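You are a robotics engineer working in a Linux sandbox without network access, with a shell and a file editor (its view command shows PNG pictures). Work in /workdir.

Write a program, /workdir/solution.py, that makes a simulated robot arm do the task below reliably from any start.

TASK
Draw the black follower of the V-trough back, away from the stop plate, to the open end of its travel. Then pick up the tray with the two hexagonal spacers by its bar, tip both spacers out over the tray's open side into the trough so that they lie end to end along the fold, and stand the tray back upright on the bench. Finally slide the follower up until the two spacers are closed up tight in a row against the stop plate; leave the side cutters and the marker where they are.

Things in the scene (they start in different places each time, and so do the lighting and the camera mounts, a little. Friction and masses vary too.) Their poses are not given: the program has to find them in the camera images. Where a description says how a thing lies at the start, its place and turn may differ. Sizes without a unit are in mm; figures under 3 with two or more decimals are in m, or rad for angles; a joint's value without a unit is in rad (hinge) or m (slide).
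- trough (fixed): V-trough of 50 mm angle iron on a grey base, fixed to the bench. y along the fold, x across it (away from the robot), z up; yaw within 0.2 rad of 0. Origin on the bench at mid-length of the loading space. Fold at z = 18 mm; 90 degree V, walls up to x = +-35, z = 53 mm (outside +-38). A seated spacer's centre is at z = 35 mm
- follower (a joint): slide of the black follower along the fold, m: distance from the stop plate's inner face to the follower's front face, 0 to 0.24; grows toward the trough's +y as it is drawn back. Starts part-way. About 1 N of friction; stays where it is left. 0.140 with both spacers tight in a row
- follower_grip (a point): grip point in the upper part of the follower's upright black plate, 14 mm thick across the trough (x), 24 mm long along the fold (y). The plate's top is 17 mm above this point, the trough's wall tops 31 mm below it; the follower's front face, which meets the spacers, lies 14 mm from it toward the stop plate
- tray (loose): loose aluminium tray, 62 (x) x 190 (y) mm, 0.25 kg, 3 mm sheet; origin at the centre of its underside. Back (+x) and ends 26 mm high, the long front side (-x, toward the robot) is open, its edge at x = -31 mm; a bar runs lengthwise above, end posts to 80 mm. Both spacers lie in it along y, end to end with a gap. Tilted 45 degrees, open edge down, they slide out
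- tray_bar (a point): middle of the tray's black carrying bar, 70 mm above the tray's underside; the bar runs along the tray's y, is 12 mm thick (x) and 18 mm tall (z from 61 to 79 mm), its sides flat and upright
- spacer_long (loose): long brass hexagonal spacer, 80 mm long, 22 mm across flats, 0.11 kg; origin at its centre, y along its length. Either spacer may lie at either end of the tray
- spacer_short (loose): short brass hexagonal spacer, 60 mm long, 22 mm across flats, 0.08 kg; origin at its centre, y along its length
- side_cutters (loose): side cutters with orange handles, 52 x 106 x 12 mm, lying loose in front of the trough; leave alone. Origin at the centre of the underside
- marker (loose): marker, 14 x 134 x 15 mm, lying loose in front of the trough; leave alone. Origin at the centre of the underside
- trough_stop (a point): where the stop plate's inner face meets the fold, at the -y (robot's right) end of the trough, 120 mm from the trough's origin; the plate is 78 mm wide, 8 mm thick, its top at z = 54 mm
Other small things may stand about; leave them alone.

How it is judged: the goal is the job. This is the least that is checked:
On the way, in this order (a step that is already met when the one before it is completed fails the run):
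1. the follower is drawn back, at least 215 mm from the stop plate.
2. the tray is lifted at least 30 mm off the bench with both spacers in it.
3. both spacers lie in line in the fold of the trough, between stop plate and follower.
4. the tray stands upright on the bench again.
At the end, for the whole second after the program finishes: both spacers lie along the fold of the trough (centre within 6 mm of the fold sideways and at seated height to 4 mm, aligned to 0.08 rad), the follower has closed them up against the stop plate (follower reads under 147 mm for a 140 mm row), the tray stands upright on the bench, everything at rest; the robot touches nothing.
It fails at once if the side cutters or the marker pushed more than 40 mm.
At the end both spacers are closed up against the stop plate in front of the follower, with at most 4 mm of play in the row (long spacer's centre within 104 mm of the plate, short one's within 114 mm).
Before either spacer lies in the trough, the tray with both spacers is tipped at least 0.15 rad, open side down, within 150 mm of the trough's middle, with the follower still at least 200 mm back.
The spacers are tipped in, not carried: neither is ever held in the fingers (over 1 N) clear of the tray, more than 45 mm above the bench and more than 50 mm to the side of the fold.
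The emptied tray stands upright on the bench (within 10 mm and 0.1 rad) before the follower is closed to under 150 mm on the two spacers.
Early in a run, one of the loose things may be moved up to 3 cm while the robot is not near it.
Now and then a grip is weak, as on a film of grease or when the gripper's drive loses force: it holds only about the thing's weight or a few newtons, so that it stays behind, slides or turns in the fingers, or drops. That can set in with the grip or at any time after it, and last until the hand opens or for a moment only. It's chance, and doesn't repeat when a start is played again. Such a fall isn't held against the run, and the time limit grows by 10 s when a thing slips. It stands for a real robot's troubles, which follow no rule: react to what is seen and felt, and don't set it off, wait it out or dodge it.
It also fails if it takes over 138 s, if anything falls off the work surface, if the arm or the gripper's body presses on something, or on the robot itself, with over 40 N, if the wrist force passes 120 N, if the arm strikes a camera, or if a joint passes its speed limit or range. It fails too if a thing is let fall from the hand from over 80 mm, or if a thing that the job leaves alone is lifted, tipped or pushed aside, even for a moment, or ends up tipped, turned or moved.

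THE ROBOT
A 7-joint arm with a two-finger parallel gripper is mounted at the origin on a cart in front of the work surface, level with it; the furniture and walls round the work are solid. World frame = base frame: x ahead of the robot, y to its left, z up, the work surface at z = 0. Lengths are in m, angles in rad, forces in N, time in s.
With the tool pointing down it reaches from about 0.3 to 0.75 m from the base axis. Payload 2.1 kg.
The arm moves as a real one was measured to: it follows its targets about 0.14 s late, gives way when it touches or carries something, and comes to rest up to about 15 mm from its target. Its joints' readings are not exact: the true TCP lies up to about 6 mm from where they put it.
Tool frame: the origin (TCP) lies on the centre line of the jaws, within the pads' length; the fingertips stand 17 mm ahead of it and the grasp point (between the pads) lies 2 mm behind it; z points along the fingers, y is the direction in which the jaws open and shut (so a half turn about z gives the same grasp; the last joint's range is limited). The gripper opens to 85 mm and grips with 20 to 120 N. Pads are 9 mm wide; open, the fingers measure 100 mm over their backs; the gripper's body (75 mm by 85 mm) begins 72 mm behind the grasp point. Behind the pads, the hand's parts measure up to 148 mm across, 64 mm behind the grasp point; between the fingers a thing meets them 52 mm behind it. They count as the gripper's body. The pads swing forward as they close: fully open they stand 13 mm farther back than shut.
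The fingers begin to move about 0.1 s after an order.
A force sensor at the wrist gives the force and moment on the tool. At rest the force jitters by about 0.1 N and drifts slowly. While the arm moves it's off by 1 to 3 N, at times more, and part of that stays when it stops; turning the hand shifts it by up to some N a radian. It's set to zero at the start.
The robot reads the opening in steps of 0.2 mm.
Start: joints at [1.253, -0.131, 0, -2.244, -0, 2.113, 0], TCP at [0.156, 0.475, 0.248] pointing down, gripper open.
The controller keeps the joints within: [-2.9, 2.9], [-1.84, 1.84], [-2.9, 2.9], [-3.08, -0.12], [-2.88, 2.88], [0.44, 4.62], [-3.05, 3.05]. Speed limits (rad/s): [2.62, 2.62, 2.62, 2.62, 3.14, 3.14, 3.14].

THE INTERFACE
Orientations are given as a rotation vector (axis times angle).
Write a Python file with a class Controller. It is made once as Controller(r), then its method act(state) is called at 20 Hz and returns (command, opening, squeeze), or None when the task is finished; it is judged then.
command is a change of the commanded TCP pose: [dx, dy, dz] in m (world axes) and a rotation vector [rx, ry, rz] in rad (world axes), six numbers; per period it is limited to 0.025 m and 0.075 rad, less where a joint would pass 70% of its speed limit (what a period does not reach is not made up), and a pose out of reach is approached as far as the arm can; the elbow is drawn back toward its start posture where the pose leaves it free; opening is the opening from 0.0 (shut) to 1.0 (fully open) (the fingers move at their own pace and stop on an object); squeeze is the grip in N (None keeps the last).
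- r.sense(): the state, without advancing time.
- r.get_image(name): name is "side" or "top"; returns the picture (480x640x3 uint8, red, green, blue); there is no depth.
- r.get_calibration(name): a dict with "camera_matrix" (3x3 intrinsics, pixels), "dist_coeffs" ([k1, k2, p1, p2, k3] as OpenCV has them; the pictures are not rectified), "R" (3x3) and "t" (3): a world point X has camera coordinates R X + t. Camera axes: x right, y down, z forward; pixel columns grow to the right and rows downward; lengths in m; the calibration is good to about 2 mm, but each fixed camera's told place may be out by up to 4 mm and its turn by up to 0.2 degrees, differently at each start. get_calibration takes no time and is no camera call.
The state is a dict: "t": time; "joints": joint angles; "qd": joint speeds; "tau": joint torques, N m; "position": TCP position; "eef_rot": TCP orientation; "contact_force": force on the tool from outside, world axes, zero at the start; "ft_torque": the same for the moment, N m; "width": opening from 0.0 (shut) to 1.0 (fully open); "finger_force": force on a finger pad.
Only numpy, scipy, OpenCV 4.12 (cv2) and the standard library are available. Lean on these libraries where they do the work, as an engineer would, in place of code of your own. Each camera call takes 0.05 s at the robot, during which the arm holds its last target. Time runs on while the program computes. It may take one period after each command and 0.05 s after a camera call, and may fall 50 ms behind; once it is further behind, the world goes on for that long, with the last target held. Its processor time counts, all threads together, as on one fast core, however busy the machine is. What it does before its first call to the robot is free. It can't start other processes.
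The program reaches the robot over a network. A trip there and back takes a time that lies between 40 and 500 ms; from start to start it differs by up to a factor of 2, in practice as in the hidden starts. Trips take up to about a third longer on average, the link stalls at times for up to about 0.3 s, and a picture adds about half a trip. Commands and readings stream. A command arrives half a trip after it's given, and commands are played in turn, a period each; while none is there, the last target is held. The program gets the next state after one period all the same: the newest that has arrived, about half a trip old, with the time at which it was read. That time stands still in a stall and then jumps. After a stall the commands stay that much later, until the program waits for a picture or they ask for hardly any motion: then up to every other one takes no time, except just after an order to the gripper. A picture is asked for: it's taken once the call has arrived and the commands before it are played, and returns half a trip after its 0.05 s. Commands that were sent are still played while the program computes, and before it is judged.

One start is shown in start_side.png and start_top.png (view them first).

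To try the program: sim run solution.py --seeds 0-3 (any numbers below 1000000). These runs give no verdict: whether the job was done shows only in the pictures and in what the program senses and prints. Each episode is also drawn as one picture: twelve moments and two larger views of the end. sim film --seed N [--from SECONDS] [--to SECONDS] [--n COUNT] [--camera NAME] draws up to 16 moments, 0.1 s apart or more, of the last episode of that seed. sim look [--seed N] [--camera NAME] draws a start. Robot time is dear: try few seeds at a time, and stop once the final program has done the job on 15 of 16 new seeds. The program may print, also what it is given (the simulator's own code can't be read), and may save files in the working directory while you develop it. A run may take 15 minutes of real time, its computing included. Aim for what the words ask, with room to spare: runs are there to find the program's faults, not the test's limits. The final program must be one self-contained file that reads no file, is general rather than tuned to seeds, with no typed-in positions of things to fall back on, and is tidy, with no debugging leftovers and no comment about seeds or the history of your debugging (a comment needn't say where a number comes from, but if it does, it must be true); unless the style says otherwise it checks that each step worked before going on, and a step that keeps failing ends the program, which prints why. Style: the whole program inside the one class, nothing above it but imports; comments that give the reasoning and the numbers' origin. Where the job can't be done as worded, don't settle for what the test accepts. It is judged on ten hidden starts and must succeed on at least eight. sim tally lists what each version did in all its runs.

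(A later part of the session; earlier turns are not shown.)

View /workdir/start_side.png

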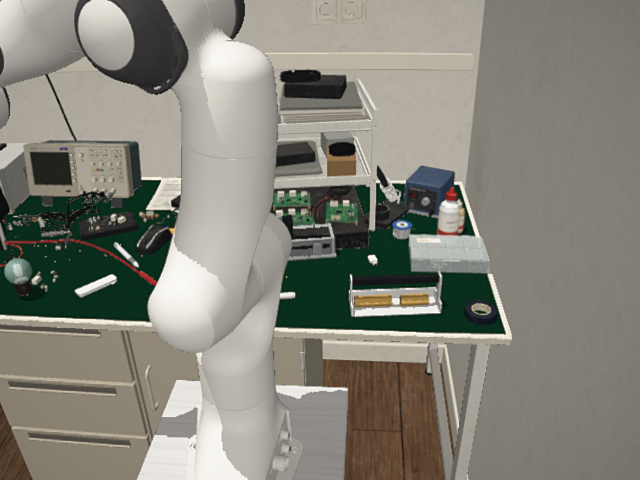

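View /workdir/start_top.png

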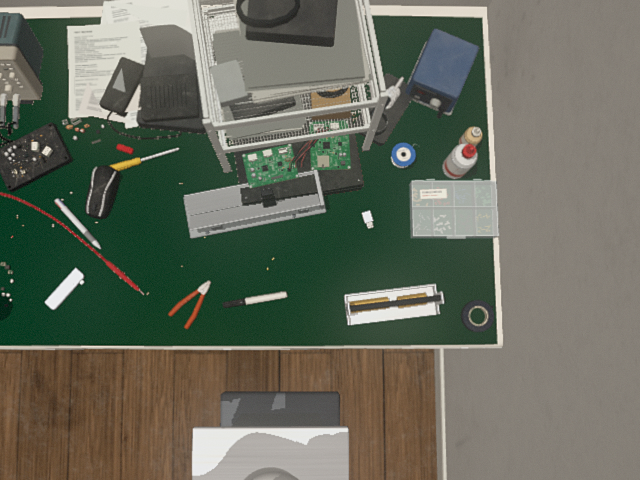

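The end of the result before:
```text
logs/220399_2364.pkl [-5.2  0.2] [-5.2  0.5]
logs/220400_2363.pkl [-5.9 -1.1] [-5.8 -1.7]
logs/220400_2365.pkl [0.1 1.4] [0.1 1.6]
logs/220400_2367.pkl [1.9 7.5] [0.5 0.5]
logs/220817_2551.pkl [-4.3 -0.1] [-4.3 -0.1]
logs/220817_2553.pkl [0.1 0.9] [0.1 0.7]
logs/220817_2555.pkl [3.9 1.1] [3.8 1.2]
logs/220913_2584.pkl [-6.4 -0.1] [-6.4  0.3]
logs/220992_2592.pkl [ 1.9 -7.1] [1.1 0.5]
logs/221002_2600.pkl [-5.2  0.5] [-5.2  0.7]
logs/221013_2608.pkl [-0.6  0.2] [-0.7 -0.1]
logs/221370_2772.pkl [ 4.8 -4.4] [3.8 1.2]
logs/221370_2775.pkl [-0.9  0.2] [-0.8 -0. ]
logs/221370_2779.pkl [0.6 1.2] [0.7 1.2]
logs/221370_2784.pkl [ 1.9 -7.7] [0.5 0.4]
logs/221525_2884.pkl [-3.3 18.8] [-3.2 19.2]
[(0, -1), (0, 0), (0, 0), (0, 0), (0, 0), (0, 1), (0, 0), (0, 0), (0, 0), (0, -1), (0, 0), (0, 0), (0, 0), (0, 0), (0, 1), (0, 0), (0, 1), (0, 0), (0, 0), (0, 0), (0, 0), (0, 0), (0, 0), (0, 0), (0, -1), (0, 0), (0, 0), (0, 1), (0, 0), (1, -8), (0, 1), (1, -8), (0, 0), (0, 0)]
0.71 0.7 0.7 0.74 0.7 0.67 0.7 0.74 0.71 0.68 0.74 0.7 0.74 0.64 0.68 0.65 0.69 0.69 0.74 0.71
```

```bash
cd /workdir; cp solution.py with_prints.py; sed -i '/# DEV$/d' solution.py; cat solution.py; awk 'length>110{print FILENAME": "FNR}' solution.py
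```

```text
import cv2
import numpy as np
from scipy.ndimage import map_coordinates
from scipy.optimize import minimize
from scipy.spatial.distance import cdist
from scipy.spatial.transform import Rotation as Rot


class Controller:
    """Draws the follower back, tips the spacers into the trough and closes them up.

    The job is one generator (_job) that yields once a period after setting the wanted
    TCP pose; act() turns that into a command. A "frame" is (position, Rotation). A "pose"
    is [x, y, z, yaw, tip, pitch], tip being positive with the tray's open side down.
    """

    DT = 0.05

    # ---- Arm. Franka link table (a, d, alpha); it reproduces the start pose to 1 mm.
    LINKS = [(0, 0.333, 0), (0, 0, -90), (0, 0.316, 90), (0.0825, 0, 90),
             (-0.0825, 0.384, -90), (0, 0, 90), (0.088, 0, 90)]
    FRICTION = np.array([2, 5, 1, 5, 7, 8, 9]) / 1000  # rad a joint trails by; from logs
    GIVE = 0.0025                                         # m/N the arm yields; from logs
    JAWS_ALONG = Rot.from_euler("x", np.pi)               # pointing down, jaws opening along y
    JAWS_ACROSS = Rot.from_euler("xz", [np.pi, np.pi / 2])  # the same, jaws opening along x
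    # The nearly shut hand and the wrist as spheres (tool x, y, z, radius; mm): finger
    # linkages, body and last link, and the handle that juts from the last link.
    HAND = np.array([(0, s * y, -h, 11) for s in (-1, 1) for y, h in ((43, 42), (48, 62), (52, 84))]
                    + [(0, 0, -h, 45) for h in range(110, 300, 20)] + [(48, 48, -200, 28)]) / 1000

    # ---- Outlines for the pictures: (from, to, normal toward the darker side), mm, from
    # the task's sizes. The trough's overall length and its base were measured in pictures.
    TROUGH_EDGES = [
        ((38, -126, 53), (38, 150, 53), (1, 0, 0)), ((-38, -118, 53), (-38, 150, 53), (-1, 0, 0)),
        ((-46, -126, 3), (-46, 150, 3), (-1, 0, 0)), ((-44, 159, 6), (10, 159, 6), (0, 1, 0)),
        ((-36, 152, 53), (-20, 152, 37), (0, 1, 0)), ((20, 152, 37), (36, 152, 53), (0, 1, 0)),
        ((-44, -132, 4), (20, -132, 4), (0, -1, 0))]
    TRAY_OUTLINE = [  # as the top camera sees it, from the tray's +y side
        ((-31, -92, 2), (-31, 92, 2), (-1, 0, 0)), ((31, -92, 26), (31, 92, 26), (1, 0, 0)),
        ((-29, -95, 26), (-14, -95, 26), (0, -1, 0)), ((14, -95, 26), (29, -95, 26), (0, -1, 0)),
        ((-10, -95, 80), (10, -95, 80), (0, -1, 0)), ((-29, 95, 4), (29, 95, 4), (0, 1, 0))]
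    BAR_EDGES = [((-6, -88, 70), (-6, 88, 70), (1, 0, 0)), ((6, -88, 79), (6, 88, 79), (-1, 0, 0))]
    TRAY_EDGES_SIDE = [
        ((-31, -92, 0), (-31, 92, 0), (0, 0, -1)), ((31, -88, 26), (31, 88, 26), (0, 0, 1))]
    BAR_END_EDGES = [  # the part of the bar that the leaning hand leaves in view
        ((-6, -88, 61), (-6, -25, 61), (1, 0, 0)), ((6, -88, 79), (6, -25, 79), (-1, 0, 0))]
    # The shelf rack behind the trough: heights of its two rims and half their length,
    # triangulated from the two cameras. Its place is found anew in every run.
    RACK_RIMS, RACK_HALF = (0.163, 0.307), 0.14
    PLAN_X, PLAN_Y, PLAN_STEP = (0.25, 0.82), (-0.55, 0.45), 0.002  # all the arm can reach

    # ---- Follower. Its plate is 24 mm long, centred 14 mm behind its front face.
    PUSH_Z = 0.093         # TCP height: 24 mm of finger on the plate, well above the walls
    PLATE_OPEN = 0.134     # y of the plate's centre in the trough, right back: -120 + 240 + 14
    CLOSING_TRAVEL = 0.1   # from there to a tight row: 240 - 140

    # ---- Tray.
    GRIP_Z = 0.061       # TCP above its underside: the pads cover the bar, and the
    #                      fingertips leave about 20 mm for the spacers to pass under
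    SQUEEZE = 100.0
    BAR_OPENING = 0.55   # 47 mm: 17 mm to spare on either side of the bar
    LOADED, EMPTY = 4.3, 2.45  # its weight with and without the spacers, N
    CARRY_Z = 0.072      # underside in transit, 18 mm over the stop plate
    FULL_TIP = 0.82      # a little over the 45 degrees at which the spacers are sure to go
    # The shortest swing starts with the tray centred over the V, which would catch it if it
    # slipped. The longest just gets the edge to the fold by 0.37 rad, when a spacer can leave.
    SWINGS = (0.039, 0.085)

    class Failure(Exception):
        """A step cannot be made to work; the program ends."""

    class Slip(Exception):
        """The tray has moved in the fingers or left them."""

    def __init__(self, r):
        self.robot = r
        self.state = None
        self.opening = 1.0
        self.bias = np.zeros(6)      # learnt offset between wanted and commanded pose
        self.slack = np.zeros(7)     # friction feed-forward, per joint
        self.lag = 14.0              # periods from a command to its reading; learnt on the move
        self.trimming = True
        self.holding = False
        self.aside = 0.0             # the pushing fingers' offset across the trough
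        self.job = self._job()

    # ------------------------------------------------------------------ servo

    def act(self, state):
        fresh = self.state is None or state["t"] > self.state["t"]
        first = self.state is None
        self._read(state)
        if first:
            self.want = self.sent = self.park = self.tool
            self.history = np.tile(np.r_[self.tool[0], self.tool[1].as_quat(), self.bias], (40, 1))
        if fresh:
            self._trim()
        before = self.want
        try:
            next(self.job)
        except StopIteration:
            return None
        except self.Failure as reason:
            print(f"Stopped at {state['t']:.1f} s: {reason}")
            return None

        # Each joint trails its target by its friction, so lead it by that much in the
        # direction in which it has last been asked to turn.
        jacobian = self._jacobian()
        turn = np.linalg.pinv(jacobian, rcond=0.02) @ self._gap(self.want, before)
        self.slack = np.clip(self.slack + 3 * turn, -self.FRICTION, self.FRICTION)
        step = self._gap(self._shift(self.want, self.bias + jacobian @ self.slack), self.sent)
        step /= max(1, np.linalg.norm(step[:3]) / 0.024, np.linalg.norm(step[3:]) / 0.07)
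        self.sent = self._shift(self.sent, step)
        self.history = np.vstack([np.r_[self.want[0], self.want[1].as_quat(), self.bias],
                                  self.history[:-1]])
        return step, self.opening, self.SQUEEZE

    def _read(self, state):
        self.state = state
        self.tool = np.array(state["position"]), Rot.from_rotvec(state["eef_rot"])
        self.force = np.array(state["contact_force"])

    def _trim(self):
        """Learn the lag, and the bias that takes out the rest of the arm's error.

        The reading is compared with the nearest pose wanted about one lag ago, so that
        delay along the path does not count as an error.
        """
        lag = round(self.lag)
        ages = np.arange(max(0, lag - 7), lag + 8)
        past = self.history[ages]
        errors = self._gap((past[:, :3], Rot.from_quat(past[:, 3:7])), self.tool)
        nearest = np.linalg.norm(errors * [1, 1, 1, 0.2, 0.2, 0.2], axis=1).argmin()
        speed = np.linalg.norm(self.history[lag - 2, :3] - self.history[lag + 2, :3]) / (4 * self.DT)
        if speed > 0.1:
            self.lag = np.clip(self.lag + 0.1 * (ages[nearest] - self.lag), 4, 28)
        if speed < 0.15 and self.trimming:
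            needed = self.history[lag, 7:] + errors[nearest]
            self.bias = np.clip(self.bias + 0.1 * (needed - self.bias), -0.03, 0.03)

    def _jacobian(self):
        origin, axes, columns = np.zeros(3), np.eye(3), []
        turns = Rot.from_euler("XZ", np.c_[np.radians([link[2] for link in self.LINKS]),
                                           self.state["joints"]]).as_matrix()
        for (a, d, _), turn in zip(self.LINKS, turns):
            origin = origin + a * axes[:, 0]
            axes = axes @ turn
            origin = origin + d * axes[:, 2]
            columns.append(np.r_[np.cross(axes[:, 2], self.tool[0] - origin), axes[:, 2]])
        return np.array(columns).T

    @staticmethod
    def _gap(to, start):
        return np.concatenate([to[0] - start[0], (to[1] * start[1].inv()).as_rotvec()], axis=-1)

    @staticmethod
    def _shift(frame, step):
        return frame[0] + step[:3], Rot.from_rotvec(step[3:]) * frame[1]

    @staticmethod
    def _frame(pose):
        pose = np.asarray(pose, float)
        return pose[..., :3], Rot.from_euler("ZYX", pose[..., 3:] * [1, -1, 1])

    @staticmethod
    def _within(frame, position, turn=Rot.identity()):
        return frame[0] + frame[1].apply(position), frame[1] * turn

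    @staticmethod
    def _raised(frame, height):
        return frame[0] + [0, 0, height], frame[1]

    # ------------------------------------------------------------------ motion

    def _tick(self):
        yield
        if self.holding and self.state["width"] < 0.05:  # the 12 mm bar reads about 0.11
            raise self.Slip("the tray has left the fingers")
        if np.linalg.norm(self.force) > 28:              # no step needs more than about 15 N
            raise self.Failure("the hand has run into something")

    def _pause(self, seconds):
        """Hold the wanted pose, as the robot will play it."""
        for _ in range(round(seconds / self.DT)):
            yield from self._tick()

    def _wait(self, seconds):
        """Hold it until the readings show the arm `seconds` after the last move."""
        yield from self._pause(self.lag * self.DT + seconds)

    def _move(self, goal, speed=0.2):
        start, gap = self.want, self._gap(goal, self.want)
        seconds = 0.3 + max(np.linalg.norm(gap[:3]) / speed, np.linalg.norm(gap[3:]) / 0.7)
        for phase in np.linspace(0, np.pi, round(seconds / self.DT) + 1)[1:]:
            self.want = self._shift(start, gap * (1 - np.cos(phase)) / 2)
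            yield from self._tick()

    def _settle(self, tolerance, patience=1.5):
        """Give the trim time to bring the arm onto the wanted pose; returns the miss."""
        yield from self._wait(0.1)
        for _ in range(round(patience / self.DT)):
            if np.linalg.norm(self.want[0] - self.tool[0]) < tolerance:
                break
            yield from self._tick()
        return np.linalg.norm(self.want[0] - self.tool[0])

    def _weight(self):
        """The downward pull on the wrist, averaged over a quarter of a second."""
        pulls = []
        for _ in range(5):
            yield from self._tick()
            pulls.append(-self.force[2])
        return np.mean(pulls)

    # ------------------------------------------------------------------ vision

    def _look(self, camera):
        """Take a picture and split it into soft colour classes, each from 0 to 1."""
        red, green, blue = cv2.split(self.robot.get_image(camera).astype(np.float32))
        self._read(self.robot.sense())

        def ramp(value, zero, one):
            return np.clip((value - zero) / (one - zero), 0, 1)

        # The green mat has hardly any red, the aluminium and the brass a lot.
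        mat = ramp(green - red, 10, 22) * ramp(green, 125, 105)
        return {"camera": self.robot.get_calibration(camera),
                "light": ramp(red, 30, 200),
                "grey": ramp(np.minimum(red, blue), 30, 160),
                "mat": mat,
                "thing": 1 - mat,
                "brass": ramp(red - blue, 35, 60) * ramp(green - blue, 20, 40)}

    @staticmethod
    def _sample(view, layer, points):
        camera = view["camera"]
        rays = points @ camera["R"].T + camera["t"]
        x, y = rays[..., 0] / rays[..., 2], rays[..., 1] / rays[..., 2]
        k1, k2, p1, p2, k3 = camera["dist_coeffs"]
        r2 = x * x + y * y
        radial = 1 + r2 * (k1 + r2 * (k2 + r2 * k3))
        u = x * radial + 2 * p1 * x * y + p2 * (r2 + 2 * x * x)
        v = y * radial + 2 * p2 * x * y + p1 * (r2 + 2 * y * y)
        (fx, _, cx), (_, fy, cy), _ = camera["camera_matrix"]
        return map_coordinates(view[layer], [fy * v + cy, fx * u + cx], order=1)

    def _search(self, view, terms, yaws, half):
        """The pose on the bench at which a flat template fits the top view best.

        A term is (layer, height, regions): the layer is resampled as a plan at that height,
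        and regions(x, y) gives (weight, mask) pairs whose means add up to the score.
        """
        step = self.PLAN_STEP
        xs, ys = np.arange(*self.PLAN_X, step), np.arange(*self.PLAN_Y, step)
        plans = [self._sample(view, layer, np.stack(np.meshgrid(xs, ys, height, indexing="ij"),
                                                    -1)[:, :, 0]) for layer, height, _ in terms]
        nx, ny = round(half[0] / step), round(half[1] / step)
        u, v = np.mgrid[-nx:nx + 1, -ny:ny + 1] * step
        best, pose = -np.inf, None
        for yaw in yaws:
            x, y = np.cos(yaw) * u + np.sin(yaw) * v, np.cos(yaw) * v - np.sin(yaw) * u
            scores = 0
            for plan, (_, _, regions) in zip(plans, terms):
                template = sum(weight * mask / mask.sum() for weight, mask in regions(x, y))
                scores = scores + cv2.matchTemplate(plan, template.astype(np.float32), cv2.TM_CCORR)
            _, score, _, (j, i) = cv2.minMaxLoc(scores)
            if score > best:
                best, pose = score, np.array([xs[i + nx], ys[j + ny], 0, yaw, 0, 0])
        return pose, best

    def _fit(self, view, layer, edges, pose, spans):
        """Refine a pose within +-spans for the most contrast across the model's edges.

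        Hidden edges just add nothing. Returns the pose and the mean contrast (0 to 1).
        """
        pairs = []
        for start, end, normal in edges:
            line = np.linspace(start, end, max(2, int(np.linalg.norm(np.subtract(end, start)) / 4)))
            pairs.append(line[:, None] + np.outer([-2, 2], normal))  # a pixel to either side
        points = np.vstack(pairs).reshape(-1, 3) / 1000
        free = np.flatnonzero(spans)
        unit = np.diag([0.003, 0.003, 0.003, 0.015, 0.04, 0.02])[free]
        counts = np.round(np.array(spans)[free] / unit.sum(axis=1))

        def contrast(steps):
            positions, turns = self._frame(pose + np.atleast_2d(steps) @ unit)
            world = points @ turns.as_matrix().transpose(0, 2, 1) + positions[:, None]
            values = self._sample(view, layer, world)
            return np.maximum(values[:, ::2] - values[:, 1::2], 0).mean(axis=1)

        grid = np.stack(np.meshgrid(*[np.arange(-n, n + 1) for n in counts]), -1).reshape(-1, len(free))
        steps = grid[contrast(grid).argmax()]
        for _ in range(2):
            # The long edges rule the grid search, so go over each axis once more on its own.
            for axis, n in enumerate(counts):
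                scan = np.tile(steps, (int(8 * n + 1), 1))
                scan[:, axis] = np.linspace(-n, n, len(scan))
                steps = scan[contrast(scan).argmax()]
< truncated lines 300-376 >
...  for frame in frames)

    def _push_frame(self, y, back=0.0):
        """The shut fingers at y on the fold, withdrawn by `back` along their length."""
        turn = Rot.from_euler("y", -self.slant) * self.JAWS_ALONG
        return self._within(self._within(self.trough, [self.aside, y, self.PUSH_Z], turn),
                            [0.003, 0, -back])

    def _grip_frame(self, tray_frame):
        return self._within(tray_frame, [0, 0, self.GRIP_Z],
                            Rot.from_euler("x", -self.lean) * self.JAWS_ACROSS)

    def _pour_frame(self, tip, swing):
        """The TCP frame with the tray tipped by `tip` over the trough.

        The open edge ends 8 mm beyond the fold and sinks to wall height, so the spacers drop
        only some 30 mm. Where the rack leaves no room for an upright hand there, the edge
        starts `swing` nearer the robot and swings out under the hand as that leans back.
        """
        level = np.interp(swing, self.SWINGS, [0.062, self.CARRY_Z])  # higher to cross the wall
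        edge = [0.008 - swing * max(0, 1 - tip / 0.5) ** 1.5, 0, np.interp(tip, [0, 0.45], [level, 0.052])]
        frame = self._within(self.trough, edge, Rot.from_euler("y", -tip))
        return self._grip_frame(self._within(frame, [0.031, 0, 0]))

    def _plan(self, tray):
        """Choose the hand's attitudes and the start of the swing from the room at the rack."""
        # The pushing fingers slant away from the rack; this also spreads them across the
        # whole 14 mm plate, whatever the few millimetres of error in the camera and the arm.
        for self.slant in (0.35, 0.45, 0.55):
            if self._clearance(map(self._push_frame, np.linspace(-0.12, 0.18, 20))) > 0.015:
                break
        # A hand square to the bar would be tipped right through the wrist's singularity.
        # Leaning it along the bar by 0.45 rad passes well to one side; leaning further can
        # get the wrist under or past the rack's upper rim. Take the least swing and lean that
        # leave 15 mm of room, or else the lean that leaves most with the longest swing.
        for self.swing in np.linspace(*self.SWINGS, 6):
            rooms = {}
            for self.lean in (0.45, 0.55, 0.65):
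                frames = [self._pour_frame(tip, self.swing) for tip in np.linspace(0, 0.6, 9)]
                carry = self._gap(self._raised(self._grip_frame(self._frame(tray)), self.CARRY_Z), frames[0])
                frames += [self._shift(frames[0], part * carry) for part in (0.05, 0.1, 0.2, 0.3)]
                rooms[self.lean] = min(self._clearance(frames), 0.015)
            self.lean = max(rooms, key=rooms.get)
            if rooms[self.lean] == 0.015:
                break

    # ------------------------------------------------------------------ steps

    def _reach_in(self, y, opening):
        self.opening = opening
        yield from self._move(self._push_frame(y, back=0.06), 0.25)
        yield from self._settle(0.006, 1.0)
        yield from self._move(self._push_frame(y), 0.1)
        yield from self._wait(0.1)

    def _back_out(self, y):
        yield from self._move(self._push_frame(y), 0.1)
        yield from self._move(self._push_frame(y, back=0.06), 0.15)

    def _push(self, stop, way):
        """Push along the fold (way = +-1) to about y = stop; returns the TCP's y at a hard stop."""
        along = self.trough[1].apply([0, way, 0])
        yield from self._move(self._push_frame(stop - 0.015 * way), 0.08)
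        # The arm is its own spring: 24 mm too far presses with about 9 N, against the
        # follower's 1 N of friction and up to 3 N of error in the sensor.
        self.trimming = False
        reached = None
        for beyond in (0.024, 0.040):
            yield from self._move(self._push_frame(stop + beyond * way), 0.035)
            yield from self._wait(0.2)
            if -self.force @ along > 6:
                reached = self.trough[1].inv().apply(self.tool[0] - self.trough[0])[1]
                break
        yield from self._move(self._push_frame((stop if reached is None else reached) - 0.01 * way), 0.1)
        self.trimming = True
        return reached

    def _open_follower(self):
        """Sweep the whole fold with shut fingers, from above the stop plate.

        So it doesn't matter where the follower starts: black among black clutter, it can't
        always be seen. Returns the y of the plate's centre as the arm has felt it.
        """
        offset = 0.012 + 0.013  # half the plate, and the back of a finger at the plate's top
        for self.aside in (0, 0.008, -0.008):  # after a miss, try to either side
            yield from self._reach_in(-0.12, 0.0)
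            reached = yield from self._push(self.PLATE_OPEN - offset, 1)
            yield from self._back_out(self.PLATE_OPEN - offset - 0.02 if reached is None else reached - 0.015)
            if reached is not None and abs(reached + offset - self.PLATE_OPEN) < 0.02:
                return reached + offset
        raise self.Failure("the follower does not come to the end of its travel")

    def _close_follower(self, plate):
        """Straddle the plate, feel the open end once more, and push the row tight.

        Both stops are felt with the flat pads, so the travel between them gives the row's
        length free of the errors of camera and arm, also where clutter hides the spacers.
        """
        opening = 0.7
        play = opening * 0.085 - 0.024
        for self.aside in self.aside + np.array([0, 0.008, -0.008]):
            yield from self._reach_in(plate, opening)
            opened = yield from self._push(plate + play / 2, 1)
            if opened is not None:
                break
            yield from self._back_out(plate + play / 2 + 0.03)
        else:
            raise self.Failure("the fingers keep missing the follower")
        tight = opened - play - self.CLOSING_TRAVEL - 0.0015  # the pads give; from logs
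        for _ in range(3):
            reached = yield from self._push(tight, -1)
            if reached is None or reached < tight + 0.004:
                break
        yield from self._back_out((tight - 0.04 if reached is None else reached) + play / 2)
        if reached is None or reached < tight - 0.01:
            raise self.Failure("the follower meets no row of 140 mm: a spacer is not in the fold")
        if reached >= tight + 0.004:
            raise self.Failure(f"the follower jams {1000 * (reached - tight):.0f} mm short of a tight row")

    def _survey_tray(self):
        """Look for the tray from the start pose, where the arm hides nothing."""
        yield from self._move(self.park, 0.25)
        view = self._look("top")
        tray = self._locate("the tray upright on the bench", self._find_tray, view)
        return tray, self._brass_in(view, tray)

    def _inspect_tray(self, expected):
        """Look at the tray from right beside it; if it is not where expected, from afar."""
        self.opening = self.BAR_OPENING
        position, turn = self._grip_frame(self._frame(expected))
        yield from self._move((position + [-0.02, 0.15, 0.11], turn), 0.25)
        view = self._look("top")
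        tray = self._find_tray(view)
        if tray is None or np.linalg.norm(tray[:2] - expected[:2]) > 0.016:
            return (yield from self._survey_tray())
        return tray, self._brass_in(view, tray)

    def _grip_is_firm(self):
        return self.state["finger_force"] > 0.75 * self.SQUEEZE

    def _pick_up(self, tray):
        grip = self._grip_frame(self._frame(tray))
        yield from self._move(self._within(grip, [0, 0, -0.075]), 0.2)
        yield from self._move(grip, 0.08)
        if (yield from self._settle(0.004)) > 0.01:
            raise self.Slip("the hand does not get down to the bar")
        self.tare = yield from self._weight()
        self.trimming = False
        self.opening = 0.0
        yield from self._pause(0.5)
        self.holding = True
        seen, contrast = self._fit(self._look("side"), "light", self.TRAY_EDGES_SIDE, tray,
                                   [0, 0, 0.021, 0, 0, 0.06])
        gripped = self.tool

        # Lift it a little, where a fall does no harm, and see that it has come along unmoved.
        self.bias[2] += self.LOADED * self.GIVE
        yield from self._move(self._raised(grip, 0.03), 0.06)
        self.trimming = True
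        yield from self._pause(0.25)
        view = self._look("side")
        due = seen + np.r_[self.tool[0] - gripped[0], 0, 0, 0]
        found, _ = self._fit(view, "light", self.TRAY_EDGES_SIDE, due, [0, 0, 0.036, 0, 0, 0.2])
        in_view = contrast > 0.25
        moved = in_view and (found[2] < due[2] - 0.008 or abs(found[5] - due[5]) > 0.07)
        weight = (yield from self._weight()) - self.tare
        if moved or weight < 0.6 * self.EMPTY or not self._grip_is_firm():
            self.trimming = False
            yield from self._move(grip, 0.06)
            raise self.Slip("the grip on the tray does not hold")
        yield from self._move(self._raised(grip, self.CARRY_Z), 0.12)

    def _secure(self, load, tip):
        """Over the trough, make sure that the tray still hangs in a firm grip.

        One that slips here sinks at most 20 mm onto the walls, its bar still between the
        fingers, and the wrist feels its weight go. Then follow it down and grip it afresh.
        """
        yield from self._wait(0.1)
        weight = (yield from self._weight()) - self.tare
        if weight > load / 2 and self._grip_is_firm():
            return
        print(f"At {self.state['t']:.1f} s the tray is slipping over the trough; gripping it afresh.")
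        hanging = self.want
        down = self.trough[1].apply([np.sin(tip), 0, -np.cos(tip)])
        self.trimming = False
        self.bias[:] = 0
        yield from self._move((hanging[0] + 0.018 * down, hanging[1]), 0.05)
        for opening in (0.22, 0.35, 0.5):  # at first only just off the bar, which stays caged
            self.opening = opening
            yield from self._pause(0.7)
            self.opening = 0.0
            yield from self._wait(0.4)
            if self._grip_is_firm():
                break
        else:
            raise self.Failure("the gripper does not regain its force")
        self.bias[2] = load * self.GIVE
        yield from self._move(hanging, 0.05)
        self.trimming = True
        yield from self._wait(0.3)

    def _pour(self):
        level = self._pour_frame(0, self.swing)
        over = np.r_[level[0][:2], self.CARRY_Z + self.GRIP_Z], level[1]
        yield from self._move(over, 0.18)
        yield from self._move(level, 0.08)
        yield from self._secure(self.LOADED, 0)
        shift = np.zeros(6)
        if self.swing > self.SWINGS[0]:
            # A long swing leaves only about 15 mm to spare at the near wall, so take out the
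            # error between camera and arm: see in the trough's own camera where the bar is.
            view = self._look("top")
            due = np.r_[self.tool[0] - [0, 0, self.GRIP_Z], self.trough[1].as_rotvec()[2], 0, 0]
            found, contrast = self._fit(view, "light", self.BAR_END_EDGES, due, [0.015, 0, 0, 0, 0, 0])
            if contrast > 0.3:
                shift = due - found

        # The spacers start to slide at about 0.17 rad. The further back the swing begins, the
        # faster it must be for them to reach the edge only after that is over the V. Beyond
        # 0.5 rad the wrist joints turn several times as fast as the tray, so slow down.
        brisk = np.interp(self.swing, [0.03, 0.075], [0.4, 0.8])
        tip = 0.0
        while tip < self.FULL_TIP:
            rate = np.interp(tip, [0, 0.1, 0.42, 0.55, 0.75, self.FULL_TIP],
                             [0.15, brisk, brisk, 0.4, 0.4, 0.15])
            tip += rate * self.DT
            # In the logs the wrist outruns the big joints, which carries the tray too far out.
            lead = np.r_[self.trough[1].apply([-0.018 * rate, 0, 0]), 0, 0, 0]
            self.want = self._shift(self._pour_frame(tip, self.swing), (shift + lead) * min(1, tip / 0.1))
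            yield from self._tick()
        yield from self._secure(self.EMPTY, tip)

        # Rise before levelling, to free a spacer that may lie between edge and wall.
        yield from self._move(self._raised(self.want, 0.01), 0.05)
        for phase in np.linspace(0, np.pi, 36):
            left = (1 + np.cos(phase)) / 2
            frame = self._raised(self._pour_frame(tip * left, self.swing), 0.01 * np.sqrt(left))
            self.want = self._shift(frame, shift * left)
            yield from self._tick()
        yield from self._secure(self.EMPTY, 0)
        yield from self._move(self._raised(over, 0.005), 0.08)

    def _set_down(self, place):
        grip = self._grip_frame(self._frame(place))
        yield from self._move(self._raised(grip, self.CARRY_Z), 0.2)
        yield from self._move(self._raised(grip, 0.015), 0.1)
        self.trimming = False
        for depth in (0.008, 0.016, 0.024):
            yield from self._move(self._raised(grip, -depth), 0.04)
            yield from self._wait(0.0)
            if (yield from self._weight()) - self.tare < self.EMPTY / 3:
                return
        raise self.Failure("the tray does not come to rest on the bench")

    def _let_go(self):
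        self.holding = False
        self.opening = self.BAR_OPENING
        yield from self._pause(0.5)
        self.bias[:] = 0
        yield from self._move(self._within(self.want, [0, 0, -0.085]), 0.12)
        self.trimming = True

    def _empty_tray(self, tray):
        # Things may have been moved since the first picture. Where the tray stands now is
        # also the one place known to be free for putting it back.
        tray, brass = yield from self._inspect_tray(tray)
        home = tray
        for _ in range(4):
            try:
                yield from self._pick_up(tray)
                yield from self._pour()
                yield from self._set_down(home)
                tray = home
            except self.Slip as reason:
                print(f"At {self.state['t']:.1f} s {reason}; looking for it again.")
            yield from self._let_go()
            tray, brass = yield from self._inspect_tray(tray)
            if brass < 0.02:
                return
        raise self.Failure("the spacers are still in the tray after four tries")

    def _job(self):
        view = self._look("top")
        self.trough = self._frame(self._locate("the trough", self._find_trough, view))
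        self.rack = self._locate("the rack", self._find_rack, view)
        tray = self._locate("the tray", self._find_tray, view)
        self._plan(tray)
        plate = yield from self._open_follower()
        yield from self._empty_tray(tray)
        yield from self._close_follower(plate)
        yield from self._wait(0.3)
        print("Done: both spacers are closed up against the stop plate.")
```

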